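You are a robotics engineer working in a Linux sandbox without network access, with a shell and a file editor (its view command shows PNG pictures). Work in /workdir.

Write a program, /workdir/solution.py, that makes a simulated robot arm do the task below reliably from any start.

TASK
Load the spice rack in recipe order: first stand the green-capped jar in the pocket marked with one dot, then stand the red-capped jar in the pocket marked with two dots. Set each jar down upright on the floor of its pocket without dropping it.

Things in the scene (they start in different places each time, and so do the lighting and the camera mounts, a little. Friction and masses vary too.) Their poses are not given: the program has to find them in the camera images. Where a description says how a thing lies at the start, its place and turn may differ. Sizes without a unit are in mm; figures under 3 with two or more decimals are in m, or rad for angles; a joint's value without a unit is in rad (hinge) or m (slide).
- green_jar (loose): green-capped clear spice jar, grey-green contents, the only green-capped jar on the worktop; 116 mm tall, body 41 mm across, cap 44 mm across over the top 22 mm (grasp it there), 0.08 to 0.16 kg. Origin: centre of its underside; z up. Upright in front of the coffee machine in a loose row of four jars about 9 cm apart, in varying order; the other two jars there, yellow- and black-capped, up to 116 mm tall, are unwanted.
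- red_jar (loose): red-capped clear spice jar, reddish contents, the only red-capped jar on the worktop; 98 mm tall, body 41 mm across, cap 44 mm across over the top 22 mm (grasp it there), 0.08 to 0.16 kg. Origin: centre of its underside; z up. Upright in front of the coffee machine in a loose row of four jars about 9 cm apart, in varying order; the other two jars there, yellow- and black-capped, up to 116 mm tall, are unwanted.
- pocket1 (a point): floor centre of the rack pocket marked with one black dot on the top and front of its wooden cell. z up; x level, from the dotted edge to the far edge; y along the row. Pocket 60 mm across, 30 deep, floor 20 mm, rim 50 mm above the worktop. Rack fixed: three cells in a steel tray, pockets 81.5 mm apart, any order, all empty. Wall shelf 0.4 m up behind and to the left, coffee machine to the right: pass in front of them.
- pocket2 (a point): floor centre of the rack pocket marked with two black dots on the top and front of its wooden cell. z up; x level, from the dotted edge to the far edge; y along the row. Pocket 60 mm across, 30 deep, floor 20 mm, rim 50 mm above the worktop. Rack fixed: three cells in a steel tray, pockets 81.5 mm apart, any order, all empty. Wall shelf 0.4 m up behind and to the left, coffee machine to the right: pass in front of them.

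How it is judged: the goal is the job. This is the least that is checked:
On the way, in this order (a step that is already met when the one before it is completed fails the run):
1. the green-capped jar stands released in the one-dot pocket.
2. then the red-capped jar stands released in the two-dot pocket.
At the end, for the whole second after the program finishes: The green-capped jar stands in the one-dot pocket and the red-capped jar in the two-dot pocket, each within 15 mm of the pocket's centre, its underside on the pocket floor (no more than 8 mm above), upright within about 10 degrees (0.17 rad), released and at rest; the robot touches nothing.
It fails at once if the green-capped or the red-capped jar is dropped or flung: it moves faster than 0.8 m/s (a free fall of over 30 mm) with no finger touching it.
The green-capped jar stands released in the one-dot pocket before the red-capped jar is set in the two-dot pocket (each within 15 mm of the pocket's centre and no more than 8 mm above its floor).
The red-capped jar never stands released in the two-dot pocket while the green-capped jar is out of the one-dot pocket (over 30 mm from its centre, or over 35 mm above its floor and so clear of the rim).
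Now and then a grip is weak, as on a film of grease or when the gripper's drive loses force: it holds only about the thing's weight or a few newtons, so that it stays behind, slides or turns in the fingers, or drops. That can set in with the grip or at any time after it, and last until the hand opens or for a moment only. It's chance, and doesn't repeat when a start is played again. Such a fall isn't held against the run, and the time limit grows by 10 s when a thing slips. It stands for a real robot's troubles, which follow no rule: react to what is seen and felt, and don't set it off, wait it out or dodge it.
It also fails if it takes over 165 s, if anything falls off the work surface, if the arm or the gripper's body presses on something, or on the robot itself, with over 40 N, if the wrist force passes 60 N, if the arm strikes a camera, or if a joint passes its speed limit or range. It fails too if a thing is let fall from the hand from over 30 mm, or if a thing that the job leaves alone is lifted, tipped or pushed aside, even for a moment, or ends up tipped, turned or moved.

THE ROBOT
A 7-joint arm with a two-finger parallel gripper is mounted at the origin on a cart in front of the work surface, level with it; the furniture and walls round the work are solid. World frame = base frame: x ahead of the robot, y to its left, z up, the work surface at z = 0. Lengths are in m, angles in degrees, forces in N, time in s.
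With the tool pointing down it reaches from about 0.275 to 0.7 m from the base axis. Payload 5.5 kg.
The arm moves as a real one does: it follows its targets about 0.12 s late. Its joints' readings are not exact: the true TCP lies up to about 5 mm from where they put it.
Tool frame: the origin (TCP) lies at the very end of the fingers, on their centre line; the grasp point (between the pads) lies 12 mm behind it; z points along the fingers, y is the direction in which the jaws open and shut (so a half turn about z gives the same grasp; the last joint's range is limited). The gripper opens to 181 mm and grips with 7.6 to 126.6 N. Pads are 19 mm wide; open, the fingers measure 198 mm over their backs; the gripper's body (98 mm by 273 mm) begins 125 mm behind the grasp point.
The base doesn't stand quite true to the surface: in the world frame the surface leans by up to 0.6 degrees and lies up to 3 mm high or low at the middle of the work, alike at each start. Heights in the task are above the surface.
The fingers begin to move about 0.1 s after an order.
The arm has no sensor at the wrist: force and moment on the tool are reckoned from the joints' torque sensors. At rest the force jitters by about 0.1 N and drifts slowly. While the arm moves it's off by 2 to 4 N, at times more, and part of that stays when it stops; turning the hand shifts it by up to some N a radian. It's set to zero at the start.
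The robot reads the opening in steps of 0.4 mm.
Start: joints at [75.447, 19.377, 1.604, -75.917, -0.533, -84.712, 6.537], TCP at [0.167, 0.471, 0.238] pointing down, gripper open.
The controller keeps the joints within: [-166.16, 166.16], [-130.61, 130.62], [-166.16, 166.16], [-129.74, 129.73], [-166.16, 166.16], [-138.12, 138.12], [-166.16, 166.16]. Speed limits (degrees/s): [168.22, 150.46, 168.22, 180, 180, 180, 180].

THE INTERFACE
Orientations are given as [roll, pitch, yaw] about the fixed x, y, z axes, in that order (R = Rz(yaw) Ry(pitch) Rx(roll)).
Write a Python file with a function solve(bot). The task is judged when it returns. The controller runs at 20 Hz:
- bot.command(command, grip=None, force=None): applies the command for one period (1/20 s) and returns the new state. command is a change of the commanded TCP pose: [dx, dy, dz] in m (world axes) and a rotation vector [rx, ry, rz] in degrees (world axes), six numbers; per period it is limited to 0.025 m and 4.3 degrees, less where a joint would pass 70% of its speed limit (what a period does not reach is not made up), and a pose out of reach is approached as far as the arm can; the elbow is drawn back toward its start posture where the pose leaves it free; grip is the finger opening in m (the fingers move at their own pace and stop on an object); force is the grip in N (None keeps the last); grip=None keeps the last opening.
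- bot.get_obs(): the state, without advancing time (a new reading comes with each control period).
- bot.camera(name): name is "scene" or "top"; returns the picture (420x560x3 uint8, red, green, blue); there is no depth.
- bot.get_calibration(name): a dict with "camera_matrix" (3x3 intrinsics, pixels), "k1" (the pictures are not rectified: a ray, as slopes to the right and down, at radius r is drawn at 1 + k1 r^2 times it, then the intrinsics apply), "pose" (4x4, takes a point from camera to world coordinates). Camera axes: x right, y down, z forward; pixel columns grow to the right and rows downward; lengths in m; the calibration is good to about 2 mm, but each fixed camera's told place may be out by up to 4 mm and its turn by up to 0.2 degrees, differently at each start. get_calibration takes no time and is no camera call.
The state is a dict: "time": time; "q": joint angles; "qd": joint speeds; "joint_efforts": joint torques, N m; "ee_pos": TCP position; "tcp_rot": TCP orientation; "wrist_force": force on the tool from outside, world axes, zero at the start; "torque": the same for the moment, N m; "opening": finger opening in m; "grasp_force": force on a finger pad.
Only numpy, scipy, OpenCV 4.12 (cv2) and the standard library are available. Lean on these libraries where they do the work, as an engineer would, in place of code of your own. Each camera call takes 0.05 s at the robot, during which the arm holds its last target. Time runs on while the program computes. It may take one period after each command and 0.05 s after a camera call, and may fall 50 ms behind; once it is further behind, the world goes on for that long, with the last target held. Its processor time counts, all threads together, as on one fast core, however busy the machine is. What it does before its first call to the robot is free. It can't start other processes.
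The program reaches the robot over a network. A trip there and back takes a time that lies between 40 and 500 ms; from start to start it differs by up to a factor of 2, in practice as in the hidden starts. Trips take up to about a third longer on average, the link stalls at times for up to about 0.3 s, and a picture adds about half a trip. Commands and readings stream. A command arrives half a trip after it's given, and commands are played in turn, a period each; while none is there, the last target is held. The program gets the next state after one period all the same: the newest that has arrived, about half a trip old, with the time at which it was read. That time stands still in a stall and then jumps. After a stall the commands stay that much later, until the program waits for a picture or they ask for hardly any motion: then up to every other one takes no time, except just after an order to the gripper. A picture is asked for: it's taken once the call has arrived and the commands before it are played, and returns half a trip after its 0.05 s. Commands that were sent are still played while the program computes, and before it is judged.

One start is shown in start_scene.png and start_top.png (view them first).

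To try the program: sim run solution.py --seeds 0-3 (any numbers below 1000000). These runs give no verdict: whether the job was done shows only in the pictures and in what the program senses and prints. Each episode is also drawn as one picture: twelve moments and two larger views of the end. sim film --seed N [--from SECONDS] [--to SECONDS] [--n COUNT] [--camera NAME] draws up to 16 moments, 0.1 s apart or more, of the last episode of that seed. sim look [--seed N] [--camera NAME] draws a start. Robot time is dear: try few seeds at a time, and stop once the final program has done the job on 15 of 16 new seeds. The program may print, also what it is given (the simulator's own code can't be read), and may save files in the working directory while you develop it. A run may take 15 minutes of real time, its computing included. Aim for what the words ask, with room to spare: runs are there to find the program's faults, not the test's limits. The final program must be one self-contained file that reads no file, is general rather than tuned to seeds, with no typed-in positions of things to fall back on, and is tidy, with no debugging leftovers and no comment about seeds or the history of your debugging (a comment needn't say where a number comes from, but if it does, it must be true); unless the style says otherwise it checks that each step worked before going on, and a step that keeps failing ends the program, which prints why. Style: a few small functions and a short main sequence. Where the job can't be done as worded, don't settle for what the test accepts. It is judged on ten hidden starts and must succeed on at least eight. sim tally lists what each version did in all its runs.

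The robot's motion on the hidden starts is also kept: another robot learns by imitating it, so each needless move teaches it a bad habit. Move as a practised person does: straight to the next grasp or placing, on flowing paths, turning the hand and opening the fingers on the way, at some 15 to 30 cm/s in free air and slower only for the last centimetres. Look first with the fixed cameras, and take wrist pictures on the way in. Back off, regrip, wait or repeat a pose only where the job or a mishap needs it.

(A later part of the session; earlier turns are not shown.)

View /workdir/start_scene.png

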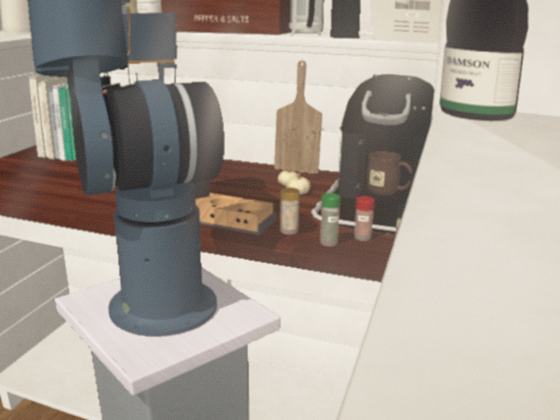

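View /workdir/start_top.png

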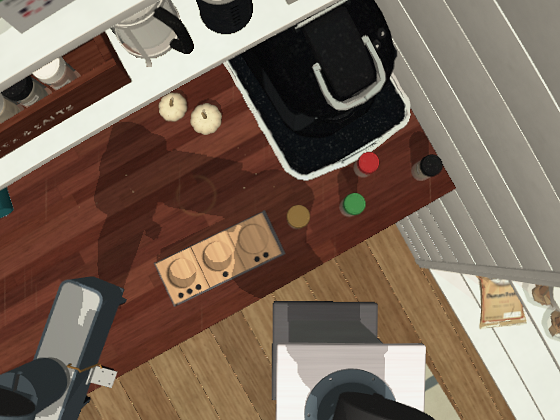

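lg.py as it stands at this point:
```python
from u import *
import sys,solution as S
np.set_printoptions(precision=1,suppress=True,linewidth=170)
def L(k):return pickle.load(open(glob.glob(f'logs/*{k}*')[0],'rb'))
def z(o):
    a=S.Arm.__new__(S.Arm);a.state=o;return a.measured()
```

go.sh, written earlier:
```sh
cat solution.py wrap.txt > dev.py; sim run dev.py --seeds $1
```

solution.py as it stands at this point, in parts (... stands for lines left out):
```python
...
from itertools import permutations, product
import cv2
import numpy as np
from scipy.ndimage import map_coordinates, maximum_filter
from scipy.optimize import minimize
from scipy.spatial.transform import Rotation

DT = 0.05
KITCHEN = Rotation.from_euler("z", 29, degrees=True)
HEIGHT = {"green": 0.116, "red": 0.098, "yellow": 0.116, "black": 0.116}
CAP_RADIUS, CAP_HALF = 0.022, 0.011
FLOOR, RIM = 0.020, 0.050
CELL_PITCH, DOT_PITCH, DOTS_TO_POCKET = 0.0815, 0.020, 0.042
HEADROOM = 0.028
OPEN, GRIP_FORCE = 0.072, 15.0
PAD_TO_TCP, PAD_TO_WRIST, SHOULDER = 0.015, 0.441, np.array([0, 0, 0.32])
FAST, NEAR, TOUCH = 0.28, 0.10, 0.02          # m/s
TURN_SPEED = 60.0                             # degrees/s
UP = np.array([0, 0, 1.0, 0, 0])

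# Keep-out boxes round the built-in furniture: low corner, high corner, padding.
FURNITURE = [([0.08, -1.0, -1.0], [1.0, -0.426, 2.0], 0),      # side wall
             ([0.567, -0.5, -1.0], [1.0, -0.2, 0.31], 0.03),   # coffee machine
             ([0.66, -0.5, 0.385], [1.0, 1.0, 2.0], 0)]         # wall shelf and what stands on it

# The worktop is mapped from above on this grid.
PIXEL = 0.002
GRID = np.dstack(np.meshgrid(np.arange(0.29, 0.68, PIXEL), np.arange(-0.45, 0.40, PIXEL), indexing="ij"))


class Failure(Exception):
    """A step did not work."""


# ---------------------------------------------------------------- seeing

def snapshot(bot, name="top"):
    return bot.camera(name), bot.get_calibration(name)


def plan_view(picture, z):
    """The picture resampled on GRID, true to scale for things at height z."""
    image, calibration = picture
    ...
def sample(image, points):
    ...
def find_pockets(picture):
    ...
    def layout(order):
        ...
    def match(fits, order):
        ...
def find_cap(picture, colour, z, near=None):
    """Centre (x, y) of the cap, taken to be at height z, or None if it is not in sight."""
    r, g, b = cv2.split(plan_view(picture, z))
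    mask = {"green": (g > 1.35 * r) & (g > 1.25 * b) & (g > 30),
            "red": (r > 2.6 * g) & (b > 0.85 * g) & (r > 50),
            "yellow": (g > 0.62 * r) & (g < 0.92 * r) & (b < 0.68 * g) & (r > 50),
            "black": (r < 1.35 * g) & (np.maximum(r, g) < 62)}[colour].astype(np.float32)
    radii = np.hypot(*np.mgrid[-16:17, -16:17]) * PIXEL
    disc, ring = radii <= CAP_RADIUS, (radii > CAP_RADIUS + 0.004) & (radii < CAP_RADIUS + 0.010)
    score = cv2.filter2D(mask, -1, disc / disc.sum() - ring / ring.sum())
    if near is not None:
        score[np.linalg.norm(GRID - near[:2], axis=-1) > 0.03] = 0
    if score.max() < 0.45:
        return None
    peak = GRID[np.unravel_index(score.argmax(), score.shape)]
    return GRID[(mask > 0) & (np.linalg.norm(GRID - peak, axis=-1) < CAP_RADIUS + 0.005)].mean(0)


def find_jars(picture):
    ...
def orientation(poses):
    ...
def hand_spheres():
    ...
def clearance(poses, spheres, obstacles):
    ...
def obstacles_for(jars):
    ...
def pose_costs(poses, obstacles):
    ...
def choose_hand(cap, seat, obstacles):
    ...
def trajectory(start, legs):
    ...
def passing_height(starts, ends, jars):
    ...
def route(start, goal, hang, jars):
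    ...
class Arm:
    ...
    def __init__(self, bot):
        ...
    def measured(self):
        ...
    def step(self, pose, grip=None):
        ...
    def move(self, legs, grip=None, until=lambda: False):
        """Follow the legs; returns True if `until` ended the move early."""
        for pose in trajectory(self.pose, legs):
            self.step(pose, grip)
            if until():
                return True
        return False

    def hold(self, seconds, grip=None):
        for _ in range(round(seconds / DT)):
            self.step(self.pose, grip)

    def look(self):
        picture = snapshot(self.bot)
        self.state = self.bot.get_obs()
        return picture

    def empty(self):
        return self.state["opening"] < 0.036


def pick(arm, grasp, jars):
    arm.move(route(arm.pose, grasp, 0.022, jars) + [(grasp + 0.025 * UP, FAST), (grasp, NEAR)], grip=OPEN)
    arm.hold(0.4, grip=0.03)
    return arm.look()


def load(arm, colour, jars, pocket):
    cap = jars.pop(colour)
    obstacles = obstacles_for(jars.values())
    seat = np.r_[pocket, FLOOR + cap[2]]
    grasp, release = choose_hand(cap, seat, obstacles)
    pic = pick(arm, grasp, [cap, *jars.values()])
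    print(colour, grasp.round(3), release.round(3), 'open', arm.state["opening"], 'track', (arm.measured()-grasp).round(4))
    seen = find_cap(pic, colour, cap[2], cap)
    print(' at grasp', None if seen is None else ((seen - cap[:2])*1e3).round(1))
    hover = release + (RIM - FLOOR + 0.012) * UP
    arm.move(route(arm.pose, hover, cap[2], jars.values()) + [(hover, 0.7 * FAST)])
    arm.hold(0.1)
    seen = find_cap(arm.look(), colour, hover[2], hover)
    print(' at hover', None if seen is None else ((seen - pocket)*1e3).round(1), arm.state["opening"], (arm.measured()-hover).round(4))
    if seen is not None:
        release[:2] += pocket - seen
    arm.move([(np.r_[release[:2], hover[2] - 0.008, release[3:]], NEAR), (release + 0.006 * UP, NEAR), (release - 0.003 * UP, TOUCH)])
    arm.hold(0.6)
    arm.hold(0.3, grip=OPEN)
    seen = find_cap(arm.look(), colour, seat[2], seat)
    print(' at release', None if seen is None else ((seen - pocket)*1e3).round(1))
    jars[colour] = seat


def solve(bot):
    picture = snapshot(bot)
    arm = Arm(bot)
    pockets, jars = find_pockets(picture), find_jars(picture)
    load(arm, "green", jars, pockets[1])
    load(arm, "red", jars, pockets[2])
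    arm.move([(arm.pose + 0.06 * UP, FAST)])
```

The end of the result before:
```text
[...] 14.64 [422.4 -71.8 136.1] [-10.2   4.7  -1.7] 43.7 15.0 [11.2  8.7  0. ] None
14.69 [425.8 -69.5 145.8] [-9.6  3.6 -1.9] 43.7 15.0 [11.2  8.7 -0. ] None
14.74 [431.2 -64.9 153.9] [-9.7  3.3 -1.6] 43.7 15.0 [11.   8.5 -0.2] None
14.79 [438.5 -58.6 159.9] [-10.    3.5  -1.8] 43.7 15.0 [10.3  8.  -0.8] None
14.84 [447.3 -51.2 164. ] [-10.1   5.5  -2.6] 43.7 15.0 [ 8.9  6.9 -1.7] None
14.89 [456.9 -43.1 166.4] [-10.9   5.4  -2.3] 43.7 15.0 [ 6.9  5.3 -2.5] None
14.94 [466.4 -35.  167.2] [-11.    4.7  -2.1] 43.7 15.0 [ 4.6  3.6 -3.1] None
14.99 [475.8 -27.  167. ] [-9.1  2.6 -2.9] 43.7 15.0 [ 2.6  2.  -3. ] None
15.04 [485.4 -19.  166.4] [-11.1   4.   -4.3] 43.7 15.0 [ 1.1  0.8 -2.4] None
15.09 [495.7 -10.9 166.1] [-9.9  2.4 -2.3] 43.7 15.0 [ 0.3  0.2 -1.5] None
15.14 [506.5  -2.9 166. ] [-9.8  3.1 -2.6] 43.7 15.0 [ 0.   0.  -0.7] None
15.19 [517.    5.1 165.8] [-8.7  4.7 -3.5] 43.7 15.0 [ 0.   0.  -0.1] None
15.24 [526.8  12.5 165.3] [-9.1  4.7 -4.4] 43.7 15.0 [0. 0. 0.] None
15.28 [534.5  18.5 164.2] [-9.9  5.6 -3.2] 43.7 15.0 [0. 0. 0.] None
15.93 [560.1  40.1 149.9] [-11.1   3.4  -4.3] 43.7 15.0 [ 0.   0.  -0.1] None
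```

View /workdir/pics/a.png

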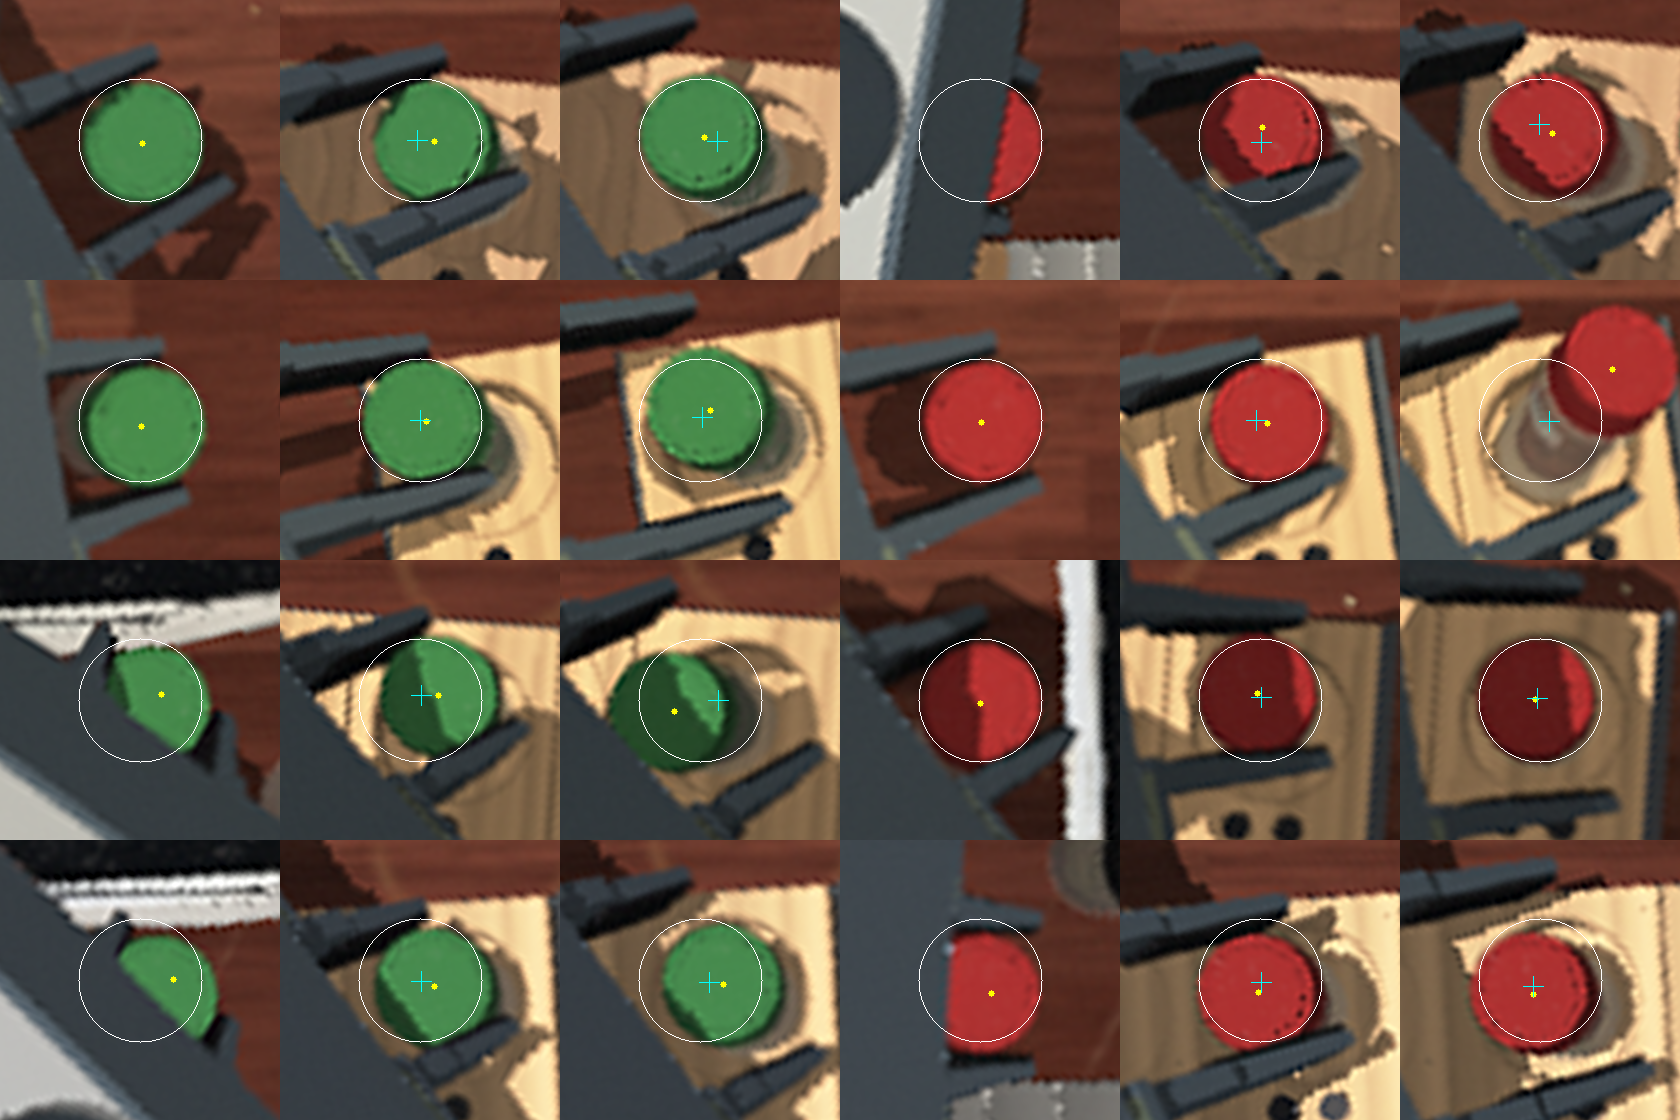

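```bash
cd /workdir; python3 - <<'E'
from lg import *
np.set_printoptions(precision=2,suppress=True,linewidth=190)
for k,j in(('9195690',2),('6562248',5)):
  log,pics=L(k);i=pics[j][0];q0=log[i][0]['q']
  for o,c,g in log[i-6:i+34]:print('%.2f'%o['time'],(z(o)[:3]*1e3).round(1),o['q']-q0,(z(o)[3:]).round(2),o['joint_efforts'][4:6])
E
python3 -c "import matplotlib"
```

```text
6.89 [511.5 124.9 212.4] [-2.46 -8.62 -2.67 -7.47  0.91 -0.05 -2.54] [-67.09  30.96] [-9.17 -6.52]
6.94 [514.7 137.7 207.1] [-2.12 -7.41 -2.1  -6.23  0.91 -0.3  -2.17] [-66.62  30.87] [-12.41  -6.66]
6.98 [517.5 148.2 202.7] [-1.86 -6.38 -1.63 -5.17  0.85 -0.51 -1.88] [-66.21  30.83] [-12.52  -6.56]
7.04 [521.9 162.4 196.7] [-1.5  -4.95 -0.99 -3.69  0.67 -0.77 -1.5 ] [-65.65  30.83] [-12.28  -6.46]
7.09 [525.4 173.8 191.2] [-1.22 -3.77 -0.49 -2.51  0.51 -0.92 -1.19] [-65.19  30.82] [-12.27  -6.33]
7.14 [528.3 183.7 185.3] [-0.96 -2.66 -0.08 -1.52  0.37 -0.95 -0.9 ] [-64.78  30.8 ] [-12.16  -5.93]
7.78 [535.9 202.5 168.2] [0. 0. 0. 0. 0. 0. 0.] [-64.07  31.06] [-7.91  2.54]
7.83 [535.9 202.6 168.2] [ 0.    0.   -0.    0.   -0.    0.01  0.  ] [-64.08  31.06] [-7.61  2.52]
7.88 [535.9 202.6 168.2] [ 0.    0.   -0.    0.    0.    0.01  0.  ] [-64.08  31.06] [-7.34  2.53]
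7.92 [535.9 202.6 168.1] [ 0.    0.   -0.01 -0.    0.    0.02  0.  ] [-64.08  31.06] [-7.1   2.56]
7.97 [536.  202.5 168.2] [ 0.    0.   -0.02  0.    0.    0.02  0.  ] [-64.09  31.06] [-6.72  2.59]
8.03 [536.  202.4 168.2] [ 0.    0.   -0.03 -0.    0.    0.02  0.  ] [-64.1   31.06] [-6.43  2.6 ]
8.07 [536.1 202.4 168.3] [ 0.   -0.   -0.03  0.    0.    0.03  0.  ] [-64.11  31.07] [-6.12  2.6 ]
8.12 [536.1 202.3 168.1] [ 0.    0.02 -0.04  0.    0.    0.03  0.  ] [-64.1   31.07] [-5.74  2.64]
8.18 [536.1 202.3 167.9] [ 0.02  0.04 -0.06 -0.    0.    0.04  0.  ] [-64.09  31.09] [-4.68  2.66]
8.22 [536.1 202.3 167.7] [ 0.05  0.08 -0.1  -0.   -0.    0.06  0.  ] [-64.07  31.12] [-3.32  2.69]
8.28 [536.3 202.3 167.4] [ 0.11  0.14 -0.17  0.   -0.    0.12  0.  ] [-64.05  31.15] [-1.71  2.99]
8.32 [536.8 202.6 166.8] [ 0.17  0.21 -0.26  0.   -0.    0.25  0.  ] [-64.03  31.17] [0.24 3.23]
8.38 [537.6 203.4 165.7] [ 0.24  0.33 -0.36  0.    0.    0.45 -0.  ] [-63.98  31.16] [1.74 3.53]
8.43 [538.3 204.8 163.7] [ 0.32  0.5  -0.47 -0.    0.08  0.76  0.02] [-63.95  31.07] [0.38 3.38]
8.47 [539.3 206.6 161. ] [ 0.41  0.72 -0.57 -0.02  0.14  1.17  0.26] [-64.12  30.96] [0.77 3.1 ]
8.53 [539.5 207.4 156.9] [ 0.5   1.   -0.68 -0.24  0.18  1.67  0.51] [-64.16  30.92] [0.9  2.67]
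8.57 [538.8 207.1 151.7] [ 0.58  1.3  -0.8  -0.63  0.22  2.2   0.77] [-64.12  30.94] [0.54 2.77]
8.62 [537.7 206.2 146.2] [ 0.66  1.61 -0.92 -1.09  0.25  2.73  1.03] [-64.04  30.99] [0.58 2.52]
8.68 [536.8 205.4 141.1] [ 0.73  1.92 -1.04 -1.49  0.28  3.23  1.27] [-63.98  31.04] [0.37 2.59]
8.72 [536.2 204.8 136.8] [ 0.8   2.19 -1.16 -1.81  0.31  3.68  1.47] [-63.94  31.08] [0.36 2.19]
8.78 [536.  204.5 133.5] [ 0.86  2.4  -1.26 -2.05  0.33  4.05  1.63] [-63.92  31.09] [0.57 1.91]
8.82 [535.9 204.3 131.1] [ 0.91  2.56 -1.36 -2.21  0.36  4.34  1.75] [-63.93  31.1 ] [0.55 2.19]
8.88 [535.8 204.3 129.4] [ 0.96  2.67 -1.45 -2.33  0.38  4.57  1.84] [-63.95  31.09] [0.72 2.26]
8.93 [535.9 204.4 128.2] [ 1.01  2.75 -1.52 -2.41  0.42  4.75  1.9 ] [-63.97  31.08] [0.71 2.34]
8.97 [535.9 204.5 127.3] [ 1.05  2.81 -1.6  -2.47  0.45  4.9   1.95] [-64.    31.06] [0.62 2.23]
9.03 [536.1 204.4 126.7] [ 1.09  2.86 -1.68 -2.53  0.46  5.02  1.98] [-64.01  31.07] [1.34 3.12]
9.07 [536.4 204.2 126.5] [ 1.14  2.9  -1.77 -2.54  0.46  5.09  2.02] [-64.07  31.11] [2.33 4.23]
9.12 [536.8 204.1 126.4] [ 1.19  2.93 -1.87 -2.54  0.45  5.16  2.03] [-64.1   31.15] [3.2  5.37]
9.17 [537.1 204.  126.4] [ 1.22  2.97 -1.94 -2.53  0.45  5.21  2.05] [-64.13  31.18] [4.07 5.93]
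9.22 [537.4 203.8 126.2] [ 1.27  3.01 -2.02 -2.54  0.45  5.27  2.05] [-64.14  31.21] [5.21 6.2 ]
9.28 [537.5 203.7 126.1] [ 1.31  3.05 -2.09 -2.54  0.45  5.31  2.06] [-64.14  31.24] [6.06 6.24]
9.32 [537.7 203.7 126. ] [ 1.35  3.08 -2.14 -2.53  0.45  5.35  2.06] [-64.14  31.27] [7.08 6.22]
9.38 [537.6 203.7 125.7] [ 1.38  3.1  -2.2  -2.54  0.5   5.38  2.06] [-64.16  31.25] [5.76 5.82]
9.43 [537.6 203.7 125.6] [ 1.41  3.12 -2.25 -2.53  0.53  5.41  2.06] [-64.18  31.26] [6.29 5.81]
17.13 [548.8 202.6 246.5] [ -3.06  -5.71   3.59   7.59   0.37 -13.31  -3.15] [-50.19  22.01] [-7.02  6.12]
17.18 [551.  209.4 242.2] [ -2.8   -5.01   3.83   8.     0.19 -13.11  -3.4 ] [-49.31  22.02] [-7.36  9.78]
17.23 [553.8 215.5 236.5] [ -2.56  -4.41   3.87   8.02   0.08 -12.36  -3.44] [-48.73  21.99] [-7.57  9.28]
17.27 [556.6 220.9 231.7] [ -2.37  -4.01   3.87   7.9    0.01 -11.52  -3.44] [-48.31  21.94] [-6.44  8.34]
17.33 [558.2 226.  222.9] [ -2.1   -3.53   3.78   7.23  -0.04 -10.17  -3.27] [-47.82  21.85] [-7.2   8.11]
17.38 [558.3 227.5 213.9] [-1.87 -3.16  3.52  6.31 -0.05 -8.92 -2.87] [-47.69  21.82] [-7.34  8.42]
18.25 [557.8 220.5 150.2] [0. 0. 0. 0. 0. 0. 0.] [-47.95  22.14] [4.71 6.98]
18.30 [557.6 220.6 150.1] [ 0.    0.   -0.   -0.    0.02  0.    0.  ] [-47.96  22.12] [4.88 7.01]
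18.35 [557.6 220.7 150.1] [-0.    0.   -0.   -0.01  0.04  0.01  0.  ] [-47.97  22.1 ] [4.78 7.13]
18.40 [557.5 220.7 150. ] [ 0.    0.    0.   -0.01  0.06  0.01  0.  ] [-47.97  22.09] [4.84 7.15]
18.45 [557.4 220.7 149.9] [-0.    0.   -0.01 -0.01  0.07  0.01 -0.  ] [-47.98  22.08] [4.81 7.12]
18.49 [557.4 220.5 150. ] [-0.    0.   -0.03 -0.02  0.07  0.01 -0.  ] [-48.    22.08] [4.96 7.11]
18.55 [557.5 220.2 150. ] [ 0.    0.   -0.06 -0.02  0.08  0.01 -0.  ] [-48.03  22.09] [4.98 7.12]
18.60 [557.4 220.1 149.9] [ 0.    0.01 -0.07 -0.02  0.09  0.01  0.  ] [-48.03  22.09] [5.04 7.22]
18.65 [557.4 220.1 149.7] [ 0.    0.03 -0.07 -0.02  0.09  0.01  0.  ] [-48.03  22.09] [4.89 7.14]
18.70 [557.3 220.  149.5] [-0.    0.05 -0.07 -0.02  0.1   0.01 -0.  ] [-48.02  22.08] [4.81 7.19]
18.75 [557.2 220.  149.4] [-0.    0.06 -0.07 -0.02  0.1   0.01 -0.  ] [-48.02  22.08] [4.86 7.32]
18.80 [557.1 220.1 149.2] [ 0.01  0.07 -0.08 -0.03  0.13  0.01 -0.  ] [-48.02  22.06] [4.9  7.87]
18.85 [557.  220.2 149.1] [ 0.06  0.08 -0.15 -0.03  0.17  0.06 -0.  ] [-48.04  22.05] [4.84 7.32]
18.90 [557.1 220.5 149. ] [ 0.15  0.1  -0.26 -0.04  0.22  0.15  0.  ] [-48.06  22.05] [5.11 7.51]
18.94 [556.9 220.5 148.5] [ 0.24  0.12 -0.38 -0.11  0.26  0.27  0.  ] [-48.05  22.06] [5.17 7.76]
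19.00 [556.2 220.5 146.9] [ 0.43  0.17 -0.58 -0.34  0.31  0.55  0.03] [-47.97  22.06] [5.01 8.11]
19.05 [555.3 220.5 144.6] [ 0.61  0.25 -0.77 -0.66  0.35  0.92  0.22] [-48.01  22.07] [5.24 8.18]
19.10 [554.3 220.6 141.4] [ 0.82  0.37 -0.98 -1.05  0.38  1.4   0.42] [-48.    22.06] [5.17 7.79]
19.15 [553.3 220.6 137.5] [ 1.02  0.54 -1.19 -1.48  0.39  1.96  0.66] [-47.99  22.06] [4.95 7.75]
19.20 [552.5 220.6 133. ] [ 1.21  0.78 -1.41 -1.91  0.39  2.57  0.91] [-47.98  22.06] [4.52 7.16]
19.25 [551.9 220.6 128.3] [ 1.37  1.07 -1.61 -2.31  0.39  3.19  1.14] [-47.96  22.06] [4.48 7.  ]
19.30 [551.5 220.5 123.6] [ 1.51  1.38 -1.8  -2.65  0.39  3.77  1.34] [-47.95  22.05] [3.65 7.05]
19.35 [551.3 220.4 119.3] [ 1.62  1.69 -1.98 -2.93  0.39  4.29  1.52] [-47.94  22.05] [3.25 7.33]
19.40 [551.2 220.2 115.7] [ 1.71  1.96 -2.14 -3.14  0.39  4.72  1.66] [-47.93  22.05] [3.55 7.31]
19.45 [551.3 220.1 113.1] [ 1.8   2.17 -2.28 -3.3   0.39  5.07  1.76] [-47.93  22.07] [4.46 7.04]
19.50 [551.5 220.  111.2] [ 1.88  2.33 -2.41 -3.4   0.39  5.34  1.82] [-47.93  22.09] [5.44 6.95]
19.55 [551.7 220.1 110. ] [ 1.95  2.43 -2.53 -3.47  0.42  5.55  1.87] [-47.95  22.08] [5.03 6.8 ]
19.60 [551.8 220.3 109.1] [ 2.02  2.5  -2.65 -3.52  0.48  5.73  1.89] [-47.98  22.06] [4.91 6.71]
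19.65 [552.1 220.2 108.8] [ 2.09  2.55 -2.77 -3.54  0.48  5.82  1.91] [-47.99  22.11] [6.44 9.01]
19.70 [552.5 220.  108.8] [ 2.17  2.59 -2.89 -3.54  0.48  5.91  1.91] [-48.02  22.16] [7.56 9.44]
19.75 [553.2 220.1 108.7] [ 2.24  2.63 -3.02 -3.54  0.48  6.04  1.92] [-48.04  22.21] [8.79 9.32]
19.80 [553.6 220.  108.6] [ 2.31  2.68 -3.13 -3.54  0.48  6.13  1.92] [-48.04  22.26] [10.07  9.9 ]
19.85 [553.7 220.  108.2] [ 2.37  2.73 -3.23 -3.54  0.53  6.21  1.92] [-48.07  22.26] [ 8.97 10.05]
19.90 [553.7 220.  107.9] [ 2.43  2.78 -3.32 -3.54  0.57  6.27  1.92] [-48.1   22.26] [9.12 9.95]
Traceback (most recent call last):
  File "<string>", line 1, in <module>
    import matplotlib
ModuleNotFoundError: No module named 'matplotlib'
```

```bash
cd /workdir; python3 - <<'E'
s=open('solution.py').read()
s=s.replace('''    return GRID[(mask > 0) & (np.linalg.norm(GRID - peak, axis=-1) < CAP_RADIUS + 0.005)].mean(0)
''','''    solid = cv2.morphologyEx(mask, cv2.MORPH_OPEN, np.ones((3, 3))) > 0
    cap = GRID[solid & (np.linalg.norm(GRID - peak, axis=-1) < CAP_RADIUS + 0.01)]
    return np.array(cv2.minEnclosingCircle(np.float32(cap / PIXEL))[0]) * PIXEL
''')
s=s.replace("FAST, NEAR, TOUCH = 0.28, 0.10, 0.02          # m/s","FAST, NEAR, TOUCH, CREEP = 0.28, 0.07, 0.025, 0.003     # m/s").replace("TURN_SPEED = 60.0                             #","TURN_SPEED = 60.0                                       #")
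s=s[:s.index("def pick(")]+'''def pick(arm, grasp, jars):
    """Close the fingers on the cap; returns how high the pads hold it above the worktop."""
    arm.move(route(arm.pose, grasp, 0.022, jars) + [(grasp + 0.025 * UP, FAST), (grasp - 0.001 * UP, NEAR)], grip=OPEN)
    arm.hold(0.1)
    arm.hold(1.5, grip=0.03, until=lambda: arm.state["opening"] < 0.047 and arm.state["grasp_force"] > 5)
    if arm.empty() or arm.state["grasp_force"] < 5:
        raise Mishap("the fingers got no firm hold of the cap")
    return arm.measured()[2]


def carry(arm, colour, release, jars):
    """Bring the jar over the pocket; returns the release pose that centres it as the camera sees it."""
    hover = release + (RIM - FLOOR + HEADROOM) * UP
    if arm.move(route(arm.pose, hover, release[2] - FLOOR, jars) + [(hover, 0.7 * FAST)], until=arm.empty):
        raise Mishap("the jar slipped out of the fingers")
    arm.hold(0.1)
    cap = find_cap(arm.look(), colour, hover[2], near=hover)
    if arm.empty() or cap is None:
        raise Mishap("the jar is no longer in the hand")
    print(' offset', ((cap - arm.measured()[:2]) * 1e3).round(1))
    return release - np.r_[cap - arm.measured()[:2], 0, 0, 0]


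def set_down(arm, release):
    """Lower the jar until it is felt to stand on the pocket's floor, and let go."""
    forces = []

    def touched():
        forces.append(arm.state["wrist_force"][2])
        return forces[-1] > np.median(forces) + CONTACT_FORCE or arm.empty()

    lined_up = np.r_[release[:2], arm.pose[2] - 0.004, release[3:]]
    felt = arm.move([(lined_up, NEAR), (release + 0.006 * UP, NEAR), (release + 0.0005 * UP, TOUCH),
                     (release - 0.008 * UP, CREEP)], until=touched)
    height = arm.measured()[2] - release[2]
    print(' touch', felt, round(height * 1e3, 1), arm.state["opening"])
    if arm.empty():
        raise Mishap("the jar slipped out of the fingers")
    arm.step(np.r_[arm.pose[:2], release[2] + height, arm.pose[3:]])
    arm.hold(0.25, grip=OPEN)


def load(arm, colour, jars, pocket):
    cap = jars.pop(colour)
    seat = np.r_[pocket, FLOOR + cap[2]]
    grasp, release = choose_hand(cap, seat, obstacles_for(jars.values()))
    print(colour, grasp.round(3), release.round(3))
    release[2] = FLOOR + pick(arm, grasp, [cap, *jars.values()])
    set_down(arm, carry(arm, colour, release, jars.values()))
    seen = find_cap(arm.look(), colour, seat[2], seat)
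    print(' at release', None if seen is None else ((seen - pocket)*1e3).round(1))
    jars[colour] = seat


def solve(bot):
    picture = snapshot(bot)
    arm = Arm(bot)
    pockets, jars = find_pockets(picture), find_jars(picture)
    try:
        load(arm, "green", jars, pockets[1])
        load(arm, "red", jars, pockets[2])
        arm.move([(arm.pose + 0.06 * UP, FAST)])
    except Mishap as m:
        print("MISHAP", m, arm.state["time"])
        arm.look(); snapshot(bot, "scene")
        arm.move(route(arm.pose, np.array([.4, .36, .24, -60, 25]), 0.022, jars.values()), grip=OPEN)
        arm.look(); snapshot(bot, "scene")
'''
s=s.replace('''    def hold(self, seconds, grip=None):
        for _ in range(round(seconds / DT)):
            self.step(self.pose, grip)
''','''    def hold(self, seconds, grip=None, until=lambda: False):
        for _ in range(round(seconds / DT)):
            self.step(self.pose, grip)
            if until():
                break
''')
s=s.replace('''class Failure(Exception):
    """A step did not work."""
''','''class Failure(Exception):
    """The job can't be carried on."""


class Mishap(Exception):
    """A step did not work, but is worth another try."""
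''').replace("HEADROOM = 0.028","HEADROOM, CONTACT_FORCE = 0.028, 5.0")
open('solution.py','w').write(s)
E
sh go.sh 1-10 | grep -v drawn
```

```text
seed 1: ran (22.69 s, 0.15 s of it while the program computed)
  peaks (forces smoothed over 0.04 s; joint_speed as a share of its limit): {'wrist_N': 24.49, 'joint_speed': 0.32}
  printed:
    /workdir/logs/1799222029339261280.pkl
    green [  0.407  -0.211   0.105 -80.     31.   ] [  0.536   0.202   0.125 -64.     31.   ]
     offset [ 1.1 -5.1]
     touch True 2.2 0.043665
     at release [1.  1.9]
    red [ 4.23e-01 -6.50e-02  8.70e-02 -7.20e+01  3.10e+01] [ 5.60e-01  4.10e-02  1.07e-01 -5.60e+01  3.10e+01]
     offset [-0.5 -2.3]
     touch False -6.8 0.043665
     at release [1.8 0.2]
seed 2: ran (21.02 s, 0.15 s of it while the program computed)
  peaks (forces smoothed over 0.04 s; joint_speed as a share of its limit): {'wrist_N': 34.66, 'joint_speed': 0.48}
  printed:
    /workdir/logs/1799222029340625381.pkl
    green [  0.453  -0.293   0.105 -36.     25.   ] [  0.492   0.084   0.125 -48.     25.   ]
     offset [ 3.  -6.9]
     touch True -0.1 0.043665
     at release [-0.4  2.3]
    red [  0.576  -0.085   0.087 -52.     31.   ] [ 4.87e-01  2.00e-03  1.07e-01 -8.00e+01  3.10e+01]
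     offset [ 1.7 -0. ]
     touch True -0.5 0.04331
     at release [-0.1  2. ]
seed 3: ran (24.37 s, 0.15 s of it while the program computed)
  peaks (forces smoothed over 0.04 s; joint_speed as a share of its limit): {'wrist_N': 31.66, 'joint_speed': 0.34}
  printed:
    /workdir/logs/1799222029338880560.pkl
    green [  0.446  -0.256   0.105 -44.     22.   ] [  0.494   0.073   0.125 -52.     22.   ]
     offset [ -2.2 -10.6]
     touch True 1.5 0.043665
     at release [-0.1  2.7]
    red [ 3.57e-01 -3.10e-01  8.70e-02 -9.20e+01  3.10e+01] [  0.49    0.155   0.107 -64.     31.   ]
     offset [-4.  -0.2]
     touch True 1.0 0.04331
     at release [-0.3 -2.7]
seed 4: ran (22.85 s, 0.15 s of it while the program computed)
  peaks (forces smoothed over 0.04 s; joint_speed as a share of its limit): {'wrist_N': 30.29, 'joint_speed': 0.31}
  printed:
    /workdir/logs/1799222029338737680.pkl
    green [  0.358  -0.283   0.105 -92.     31.   ] [  0.604   0.154   0.125 -36.     31.   ]
     offset [-1.1 -0.9]
     touch True 1.5 0.043665
     at release [ 0.1 -5.9]
    red [ 4.54e-01 -2.00e-02  8.70e-02 -6.00e+01  3.10e+01] [ 5.91e-01 -9.00e-03  1.07e-01 -4.40e+01  3.10e+01]
     offset [-5.8 -5.7]
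     touch True 0.5 0.043665
     at release [2.1 1.5]
seed 5: ran (23.92 s, 0.15 s of it while the program computed)
  peaks (forces smoothed over 0.04 s; joint_speed as a share of its limit): {'wrist_N': 27.06, 'joint_speed': 0.43}
  printed:
    /workdir/logs/1799222044441946993.pkl
    green [  0.399  -0.215   0.105 -80.     31.   ] [ 4.94e-01  5.70e-02  1.25e-01 -6.40e+01  3.10e+01]
     offset [-1.  -6.2]
     touch True 0.5 0.043665
     at release [1.  1.4]
    red [  0.448  -0.364   0.087 -52.     31.   ] [  0.496   0.138   0.107 -56.     31.   ]
     offset [ 3.8 -7.8]
     touch True -0.1 0.043665
     at release [ 0.2 -2. ]
seed 6: ran (22.67 s, 0.15 s of it while the program computed)
  peaks (forces smoothed over 0.04 s; joint_speed as a share of its limit): {'wrist_N': 31.31, 'joint_speed': 0.33}
  printed:
    /workdir/logs/1799222045620136235.pkl
    green [  0.426  -0.242   0.105 -52.     22.   ] [ 4.27e-01  9.00e-03  1.25e-01 -5.60e+01  2.20e+01]
     offset [-2.6 -5.5]
     touch True -0.0 0.043665
     at release [1.9 1.1]
    red [  0.392  -0.352   0.087 -64.     25.   ] [  0.428  -0.073   0.107 -68.     25.   ]
     offset [-3.6 -1.5]
     touch True 3.8 0.04331
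     at release [ 1.1 -2.4]
seed 7: ran (22.88 s, 0.15 s of it while the program computed)
  peaks (forces smoothed over 0.04 s; joint_speed as a share of its limit): {'wrist_N': 29.65, 'joint_speed': 0.34}
  printed:
    /workdir/logs/1799222046529752306.pkl
    green [  0.44   -0.164   0.105 -72.     31.   ] [  0.595   0.084   0.125 -36.     31.   ]
     offset [-2.5 -3.5]
     touch True 0.9 0.04331
     at release [-0.2 -2. ]
    red [ 3.56e-01 -2.80e-01  8.70e-02 -9.60e+01  3.10e+01] [  0.598   0.165   0.107 -44.     31.   ]
     offset [ 0.4 -1. ]
     touch True 1.4 0.04331
     at release [-0.7 -3.4]
seed 8: ran (22.64 s, 0.15 s of it while the program computed)
  peaks (forces smoothed over 0.04 s; joint_speed as a share of its limit): {'wrist_N': 33.88, 'joint_speed': 0.36}
  printed:
    /workdir/logs/1799222049656331012.pkl
    green [ 5.33e-01 -5.30e-02  1.05e-01 -5.60e+01  3.10e+01] [  0.484   0.131   0.125 -56.     31.   ]
     offset [-1.6 -3.1]
     touch True -0.4 0.04331
     at release [0.7 2.6]
    red [  0.397  -0.299   0.087 -60.     22.   ] [ 4.93e-01  5.00e-02  1.07e-01 -6.00e+01  2.20e+01]
     offset [-1.5 -7.8]
     touch True 0.4 0.043665
     at release [0.7 1.3]
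seed 9: ran (24.02 s, 0.16 s of it while the program computed)
  peaks (forces smoothed over 0.04 s; joint_speed as a share of its limit): {'wrist_N': 29.72, 'joint_speed': 0.42}
  printed:
    /workdir/logs/1799222059453351900.pkl
    green [  0.432  -0.317   0.105 -44.     25.   ] [  0.452   0.106   0.125 -52.     25.   ]
     offset [ 2.5 -4.8]
     touch True 0.1 0.04331
     at release [ 0.4 -1.7]
    red [  0.398  -0.226   0.087 -72.     22.   ] [ 4.61e-01  2.40e-02  1.07e-01 -6.40e+01  2.20e+01]
     offset [ 2.6 -2.5]
     touch True 0.4 0.04331
     at release [ 1.5 -0.1]
seed 10: ran (22.53 s, 0.1 s of it while the program computed)
  peaks (forces smoothed over 0.04 s; joint_speed as a share of its limit): {'wrist_N': 32.9, 'joint_speed': 0.38}
  printed:
    /workdir/logs/1799222062354508735.pkl
    green [  0.424  -0.096   0.105 -72.     31.   ] [  0.561   0.124   0.125 -52.     31.   ]
     offset [ 0.2 -4.9]
     touch True 0.5 0.043665
     at release [0.7 2.2]
    red [  0.384  -0.311   0.087 -64.     22.   ] [ 5.56e-01  4.30e-02  1.07e-01 -5.20e+01  2.20e+01]
     offset [-0.1 -6.4]
     touch True 0.5 0.043665
     at release [1.3 1.4]
10 run
```

```bash
cd /workdir; python3 - <<'E'
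from lg import *
def show(log,a,b,st=1):
  for o,c,g in log[a:b:st]:print('%.2f'%o['time'],(z(o)[:3]*1e3),o['wrist_force'],'%.1f %.1f'%(o['opening']*1e3,o['grasp_force']),'%.2f'%(c[2]*1e3),g)
log,pics=L('9261280');show(log,pics[3][0],pics[4][0]+1,3);print()
i=[i for i,l in enumerate(log) if l[2]==.03][0];show(log,i-4,i+28)
log,pics=L('0625381');print();show(log,pics[1][0]+14,pics[2][0]+1)
for f in sorted(glob.glob('logs/*'))[4:]:
    log,pics=L(f[5:]);F=np.array([l[0]['wrist_force'][2] for l in log]);G=[l[2] for l in log]
    cl=[i for i in range(1,len(G)) if G[i]==.03 and G[i-1]!=.03]
    print([round(F[i:i+35].max()-F[i-5],1) for i in cl],[round(F[pics[j][0]:pics[j+1][0]+1].max()-F[pics[j][0]],1) for j in(1,3)])
E
```

```text
15.30 [559.8  39.6 166.1] [-10.3   2.9  -3.6] 43.7 15.0 -0.06 None
15.45 [560.   40.5 165.4] [-9.7  2.7 -3.3] 43.7 15.0 -1.29 None
15.60 [560.1  40.8 165.3] [-9.8  2.4 -3.4] 43.7 15.0 -3.10 None
15.75 [560.3  40.9 165.3] [-10.2   2.7  -3.2] 43.7 9.4 -3.50 None
15.90 [561.2  42.4 163.6] [-11.    2.7  -4. ] 43.7 9.1 -3.50 None
16.05 [564.6  47.9 158.1] [-11.    3.4  -1.4] 43.7 9.1 -3.46 None
16.20 [562.9  47.3 146.7] [-10.7   2.9  -2.4] 43.7 9.1 -2.62 None
16.35 [561.5  44.6 135.9] [-9.8  2.7 -3. ] 43.7 9.1 -1.29 None
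16.50 [561.2  44.3 125.5] [-9.9  3.4 -3.2] 43.7 9.1 -0.48 None
16.65 [560.8  43.8 116.1] [-10.3   4.4  -2.4] 43.7 9.1 -0.16 None
16.80 [560.7  43.6 110.4] [-10.6   2.9  -2.3] 43.7 9.1 -0.15 None
16.95 [560.9  43.7 108.2] [-10.7   3.4  -2.7] 43.7 9.1 -0.15 None
17.10 [561.1  43.7 107.7] [-10.8   3.2  -0.9] 43.7 9.1 -0.15 None
17.25 [561.4  43.5 107.4] [-10.9   3.6  -0.6] 43.7 9.1 -0.15 None
17.40 [561.6  43.4 107. ] [-10.7   3.4  -0.9] 43.7 9.1 -0.15 None
17.55 [561.8  43.3 106.7] [-10.7   3.5  -0.9] 43.7 9.1 -0.15 None
17.70 [561.4  43.5 105.9] [-10.5   4.   -1.4] 43.7 9.1 -0.15 None
17.85 [561.2  43.7 105.3] [-10.2   4.7  -0.8] 43.7 9.1 -0.15 None
18.00 [561.1  43.8 104.7] [-10.6   4.6  -0.8] 43.7 9.1 -0.15 None
18.15 [560.7  43.5 104. ] [-10.1   4.   -0.5] 43.7 9.1 -0.15 None
18.30 [560.5  43.4 103.5] [-10.    3.5  -0.3] 43.7 9.1 -0.15 None
18.45 [560.5  43.4 103. ] [-10.7   3.3  -0.2] 43.7 9.1 -0.15 None
18.60 [560.5  43.5 102.6] [-10.5   3.3  -0.5] 43.7 9.1 -0.15 None
18.75 [560.6  43.5 102.2] [-10.2   2.9  -0.5] 43.7 9.1 -0.15 None
18.90 [560.7  43.5 101.8] [-10.2   2.5  -0.4] 43.7 9.1 -0.15 None
19.05 [560.7  43.6 101.4] [-10.1   2.2  -0.6] 43.7 9.1 -0.15 None
19.20 [560.8  43.7 101. ] [-10.2   2.   -0.2] 43.7 9.1 -0.12 None
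19.35 [560.9  43.7 100.6] [-9.7  2.1 -0.5] 43.7 9.1 -0.04 None
19.50 [561.   43.8 100.1] [-9.7  1.7 -0.4] 43.7 9.1 -0.00 None
19.65 [561.   43.8  99.8] [-9.8  1.8 -0.6] 43.7 9.1 0.00 0.072
19.80 [561.   43.8  99.5] [-10.1   1.5  -0.7] 43.7 9.1 0.00 0.072

3.45 [ 410.3 -207.7  131.8] [-9.5  6.7 -2.2] 72.1 0.0 -0.26 0.072
3.50 [ 409.7 -208.   126.1] [-8.7  6.9 -4.2] 72.1 0.0 -0.05 0.072
3.55 [ 409.6 -208.   121.5] [-8.   8.  -3.9] 72.1 0.0 0.00 None
3.60 [ 409.9 -208.1  117.9] [-8.1  7.5 -3.2] 72.1 0.0 0.00 None
3.65 [ 409.8 -208.3  114.6] [-9.1  6.9 -3.2] 72.1 0.0 0.00 0.03
3.70 [ 409.5 -208.7  111.7] [-9.3  7.  -4.3] 72.1 0.0 0.00 0.03
3.75 [ 409.  -209.1  109.2] [-9.1  7.6 -4.4] 72.1 0.0 0.00 0.03
3.80 [ 408.4 -209.6  107.3] [-9.7  8.4 -4.7] 72.1 0.0 0.00 0.03
3.85 [ 408.  -209.9  106. ] [-9.9  8.2 -4.5] 72.1 0.0 0.00 0.03
3.90 [ 407.8 -210.2  105.2] [-10.3   8.   -3.5] 72.1 0.0 0.00 0.03
3.95 [ 407.8 -210.3  105. ] [-9.9  8.  -3.2] 72.1 0.0 0.00 0.03
4.00 [ 407.8 -210.4  104.9] [-10.1   8.1  -3.1] 72.1 0.0 0.00 0.03
4.05 [ 407.8 -210.4  104.9] [-10.2   8.1  -3.2] 72.1 0.0 0.00 0.03
4.10 [ 407.8 -210.5  104.8] [-10.2   8.2  -3.5] 68.5 0.0 0.00 0.03
4.15 [ 407.7 -210.5  104.8] [-10.1   8.1  -3.4] 60.0 0.0 0.00 0.03
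4.20 [ 407.6 -210.6  104.8] [-10.1   8.   -3.4] 50.1 0.0 0.00 0.03
4.25 [ 407.7 -210.6  104.8] [-10.9   7.   -4.1] 43.7 15.0 0.00 0.03
4.30 [ 407.7 -210.6  104.8] [-10.3   8.3  -3.8] 43.7 15.0 0.13 None
4.35 [ 407.6 -210.7  104.7] [-10.2   8.8  -0.5] 43.7 15.0 0.62 None
4.40 [ 407.6 -210.8  104.7] [-10.    8.8   1. ] 43.7 15.0 1.53 None
4.45 [ 407.6 -210.9  104.7] [-11.1   7.4  -4.3] 43.7 13.3 2.80 None
4.50 [ 407.5 -210.9  104.6] [-10.6   7.3  -2.5] 43.7 12.0 4.30 None
4.55 [ 407.5 -210.9  104.6] [-10.7   7.7  -2.7] 43.7 11.9 5.95 None
4.60 [ 407.5 -210.9  104.6] [-10.6   7.6  -2.8] 43.7 11.9 7.65 None
4.65 [ 407.5 -211.   104.6] [-10.7   7.6  -2.8] 43.7 11.9 9.30 None
4.70 [ 407.5 -211.   104.6] [-10.8   7.7  -3. ] 43.7 11.9 10.80 None
4.75 [ 407.5 -210.9  104.6] [-10.6   7.8  -3. ] 43.7 11.9 12.10 None
4.79 [ 407.5 -211.   104.6] [-10.7   7.8  -3. ] 43.7 11.9 13.12 None
4.85 [ 406.8 -211.4  104.8] [-9.3  8.1 -4.6] 43.7 11.9 13.51 None
4.90 [ 403.9 -213.   106.4] [-10.    7.6  -4.5] 43.7 11.9 12.92 None
4.95 [ 400.6 -214.7  109.5] [-10.7   4.9  -6.7] 43.7 15.0 11.30 None
5.00 [ 399.4 -215.8  114.9] [-11.3   5.1  -5.7] 43.7 15.0 8.91 None

8.25 [492.1  87.9 181.1] [-4.2 -0.9 -1.1] 43.7 15.0 -3.50 None
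8.30 [491.9  88.9 180.6] [-4.4 -0.5 -1. ] 43.7 15.0 -3.50 None
8.35 [492.1  89.5 179.2] [-3.7 -1.  -0.5] 43.7 15.0 -3.46 None
8.40 [492.   89.9 176.6] [-3.1 -0.8 -0.7] 43.7 15.0 -3.33 None
8.45 [491.2  89.8 173. ] [-1.5 -1.5 -1.5] 43.7 15.0 -3.05 None
8.50 [490.5  89.6 169.1] [-2.1 -2.6 -1.5] 43.7 15.0 -2.66 None
8.54 [490.1  89.6 165.9] [-3.  -2.4 -2.1] 43.7 15.0 -2.21 None
8.59 [489.9  89.7 162.2] [-3.  -2.4 -2.5] 43.7 15.0 -1.75 None
8.65 [489.7  90.  157.9] [-2.7 -3.  -1.1] 43.7 15.0 -1.33 None
8.70 [489.7  90.4 154.4] [-3.5 -2.2 -1.8] 43.7 15.0 -0.99 None
8.75 [489.6  90.7 150.9] [-2.5 -2.5 -2.5] 43.7 15.0 -0.72 None
8.80 [489.5  91.  147.4] [-1.6 -3.4 -1.7] 43.7 15.0 -0.50 None
8.85 [489.5  91.4 143.9] [-2.2 -2.  -0.7] 43.7 15.0 -0.33 None
8.90 [489.4  91.7 140.5] [-1.3 -1.8 -1.6] 43.7 15.0 -0.21 None
8.95 [489.3  91.9 137.3] [-1.7 -1.3 -2.8] 43.7 15.0 -0.16 None
9.00 [489.2  92.1 134.4] [-1.9 -1.5 -1.7] 43.7 15.0 -0.15 None
9.05 [489.1  92.3 131.8] [-2.7 -1.6 -1.8] 43.7 15.0 -0.15 None
9.10 [489.1  92.3 129.6] [-2.7 -0.6 -1.4] 43.7 15.0 -0.15 None
9.15 [489.1  92.  128. ] [-2.9 -2.1 -2. ] 43.7 15.0 -0.15 None
9.20 [489.2  91.8 126.8] [-3.3 -2.3 -2. ] 43.7 15.0 -0.15 None
9.25 [489.4  91.5 126. ] [-2.9 -2.3 -2.3] 43.7 15.0 -0.15 None
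9.30 [489.5  91.3 125.4] [-3.  -2.5 -2.1] 43.7 15.0 -0.15 None
9.35 [489.6  91.2 125. ] [-2.9 -2.2 -1.6] 43.7 15.0 -0.15 None
9.40 [489.7  91.1 124.7] [-3.3 -2.2 -1.8] 43.7 15.0 -0.15 None
9.45 [489.7  91.  124.5] [-3.4 -2.4 -1.4] 43.7 15.0 -0.15 None
9.50 [489.7  90.9 124.3] [-3.4 -2.4 -1.4] 43.7 15.0 -0.15 None
9.55 [489.7  90.9 124.2] [-3.6 -2.6 -1.3] 43.7 15.0 -0.15 None
9.59 [489.7  90.9 124. ] [-3.7 -2.5 -1.2] 43.7 15.0 -0.15 None
9.65 [489.8  90.8 123.9] [-3.1 -2.5  2.4] 43.7 15.0 -0.15 None
9.70 [489.9  90.7 123.9] [-3.2 -2.4  4.5] 43.7 15.0 -0.15 None
9.75 [490.1  90.7 123.8] [-3.3 -2.4  7.8] 43.3 15.0 2.36 None
9.80 [490.2  90.6 123.8] [-4.4 -2.2 11.2] 43.3 15.0 0.00 0.072
9.85 [490.3  90.6 123.8] [-5.8 -2.3 15.2] 43.3 15.0 0.00 0.072
9.89 [490.4  90.5 123.8] [-6.7 -2.5 18.1] 43.3 14.9 0.00 0.072
9.95 [490.5  90.5 123.7] [-7.6 -2.4 21.2] 43.3 14.9 0.00 0.072
10.00 [490.6  90.5 123.7] [-8.3 -3.  24.5] 43.3 15.0 0.00 0.072
10.78 [490.   90.7 123.9] [-2.7 -2.5 -0.8] 72.1 0.0 0.13 0.072
[np.float64(4.6), np.float64(9.4)] [np.float64(27.0), np.float64(29.5)]
[np.float64(14.4), np.float64(2.9)] [np.float64(25.2), np.float64(23.1)]
[np.float64(2.4), np.float64(11.2)] [np.float64(23.1), np.float64(3.4)]
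[np.float64(26.7), np.float64(20.5)] [np.float64(25.8), np.float64(31.7)]
[np.float64(8.4), np.float64(0.6)] [np.float64(18.6), np.float64(25.4)]
[np.float64(14.2), np.float64(14.4)] [np.float64(26.7), np.float64(34.2)]
[np.float64(6.1), np.float64(26.5)] [np.float64(29.0), np.float64(11.1)]
[np.float64(18.5), np.float64(25.7)] [np.float64(19.8), np.float64(30.9)]
[np.float64(20.1), np.float64(10.5)] [np.float64(31.2), np.float64(20.7)]
[np.float64(6.3), np.float64(32.1)] [np.float64(17.8), np.float64(30.8)]
```

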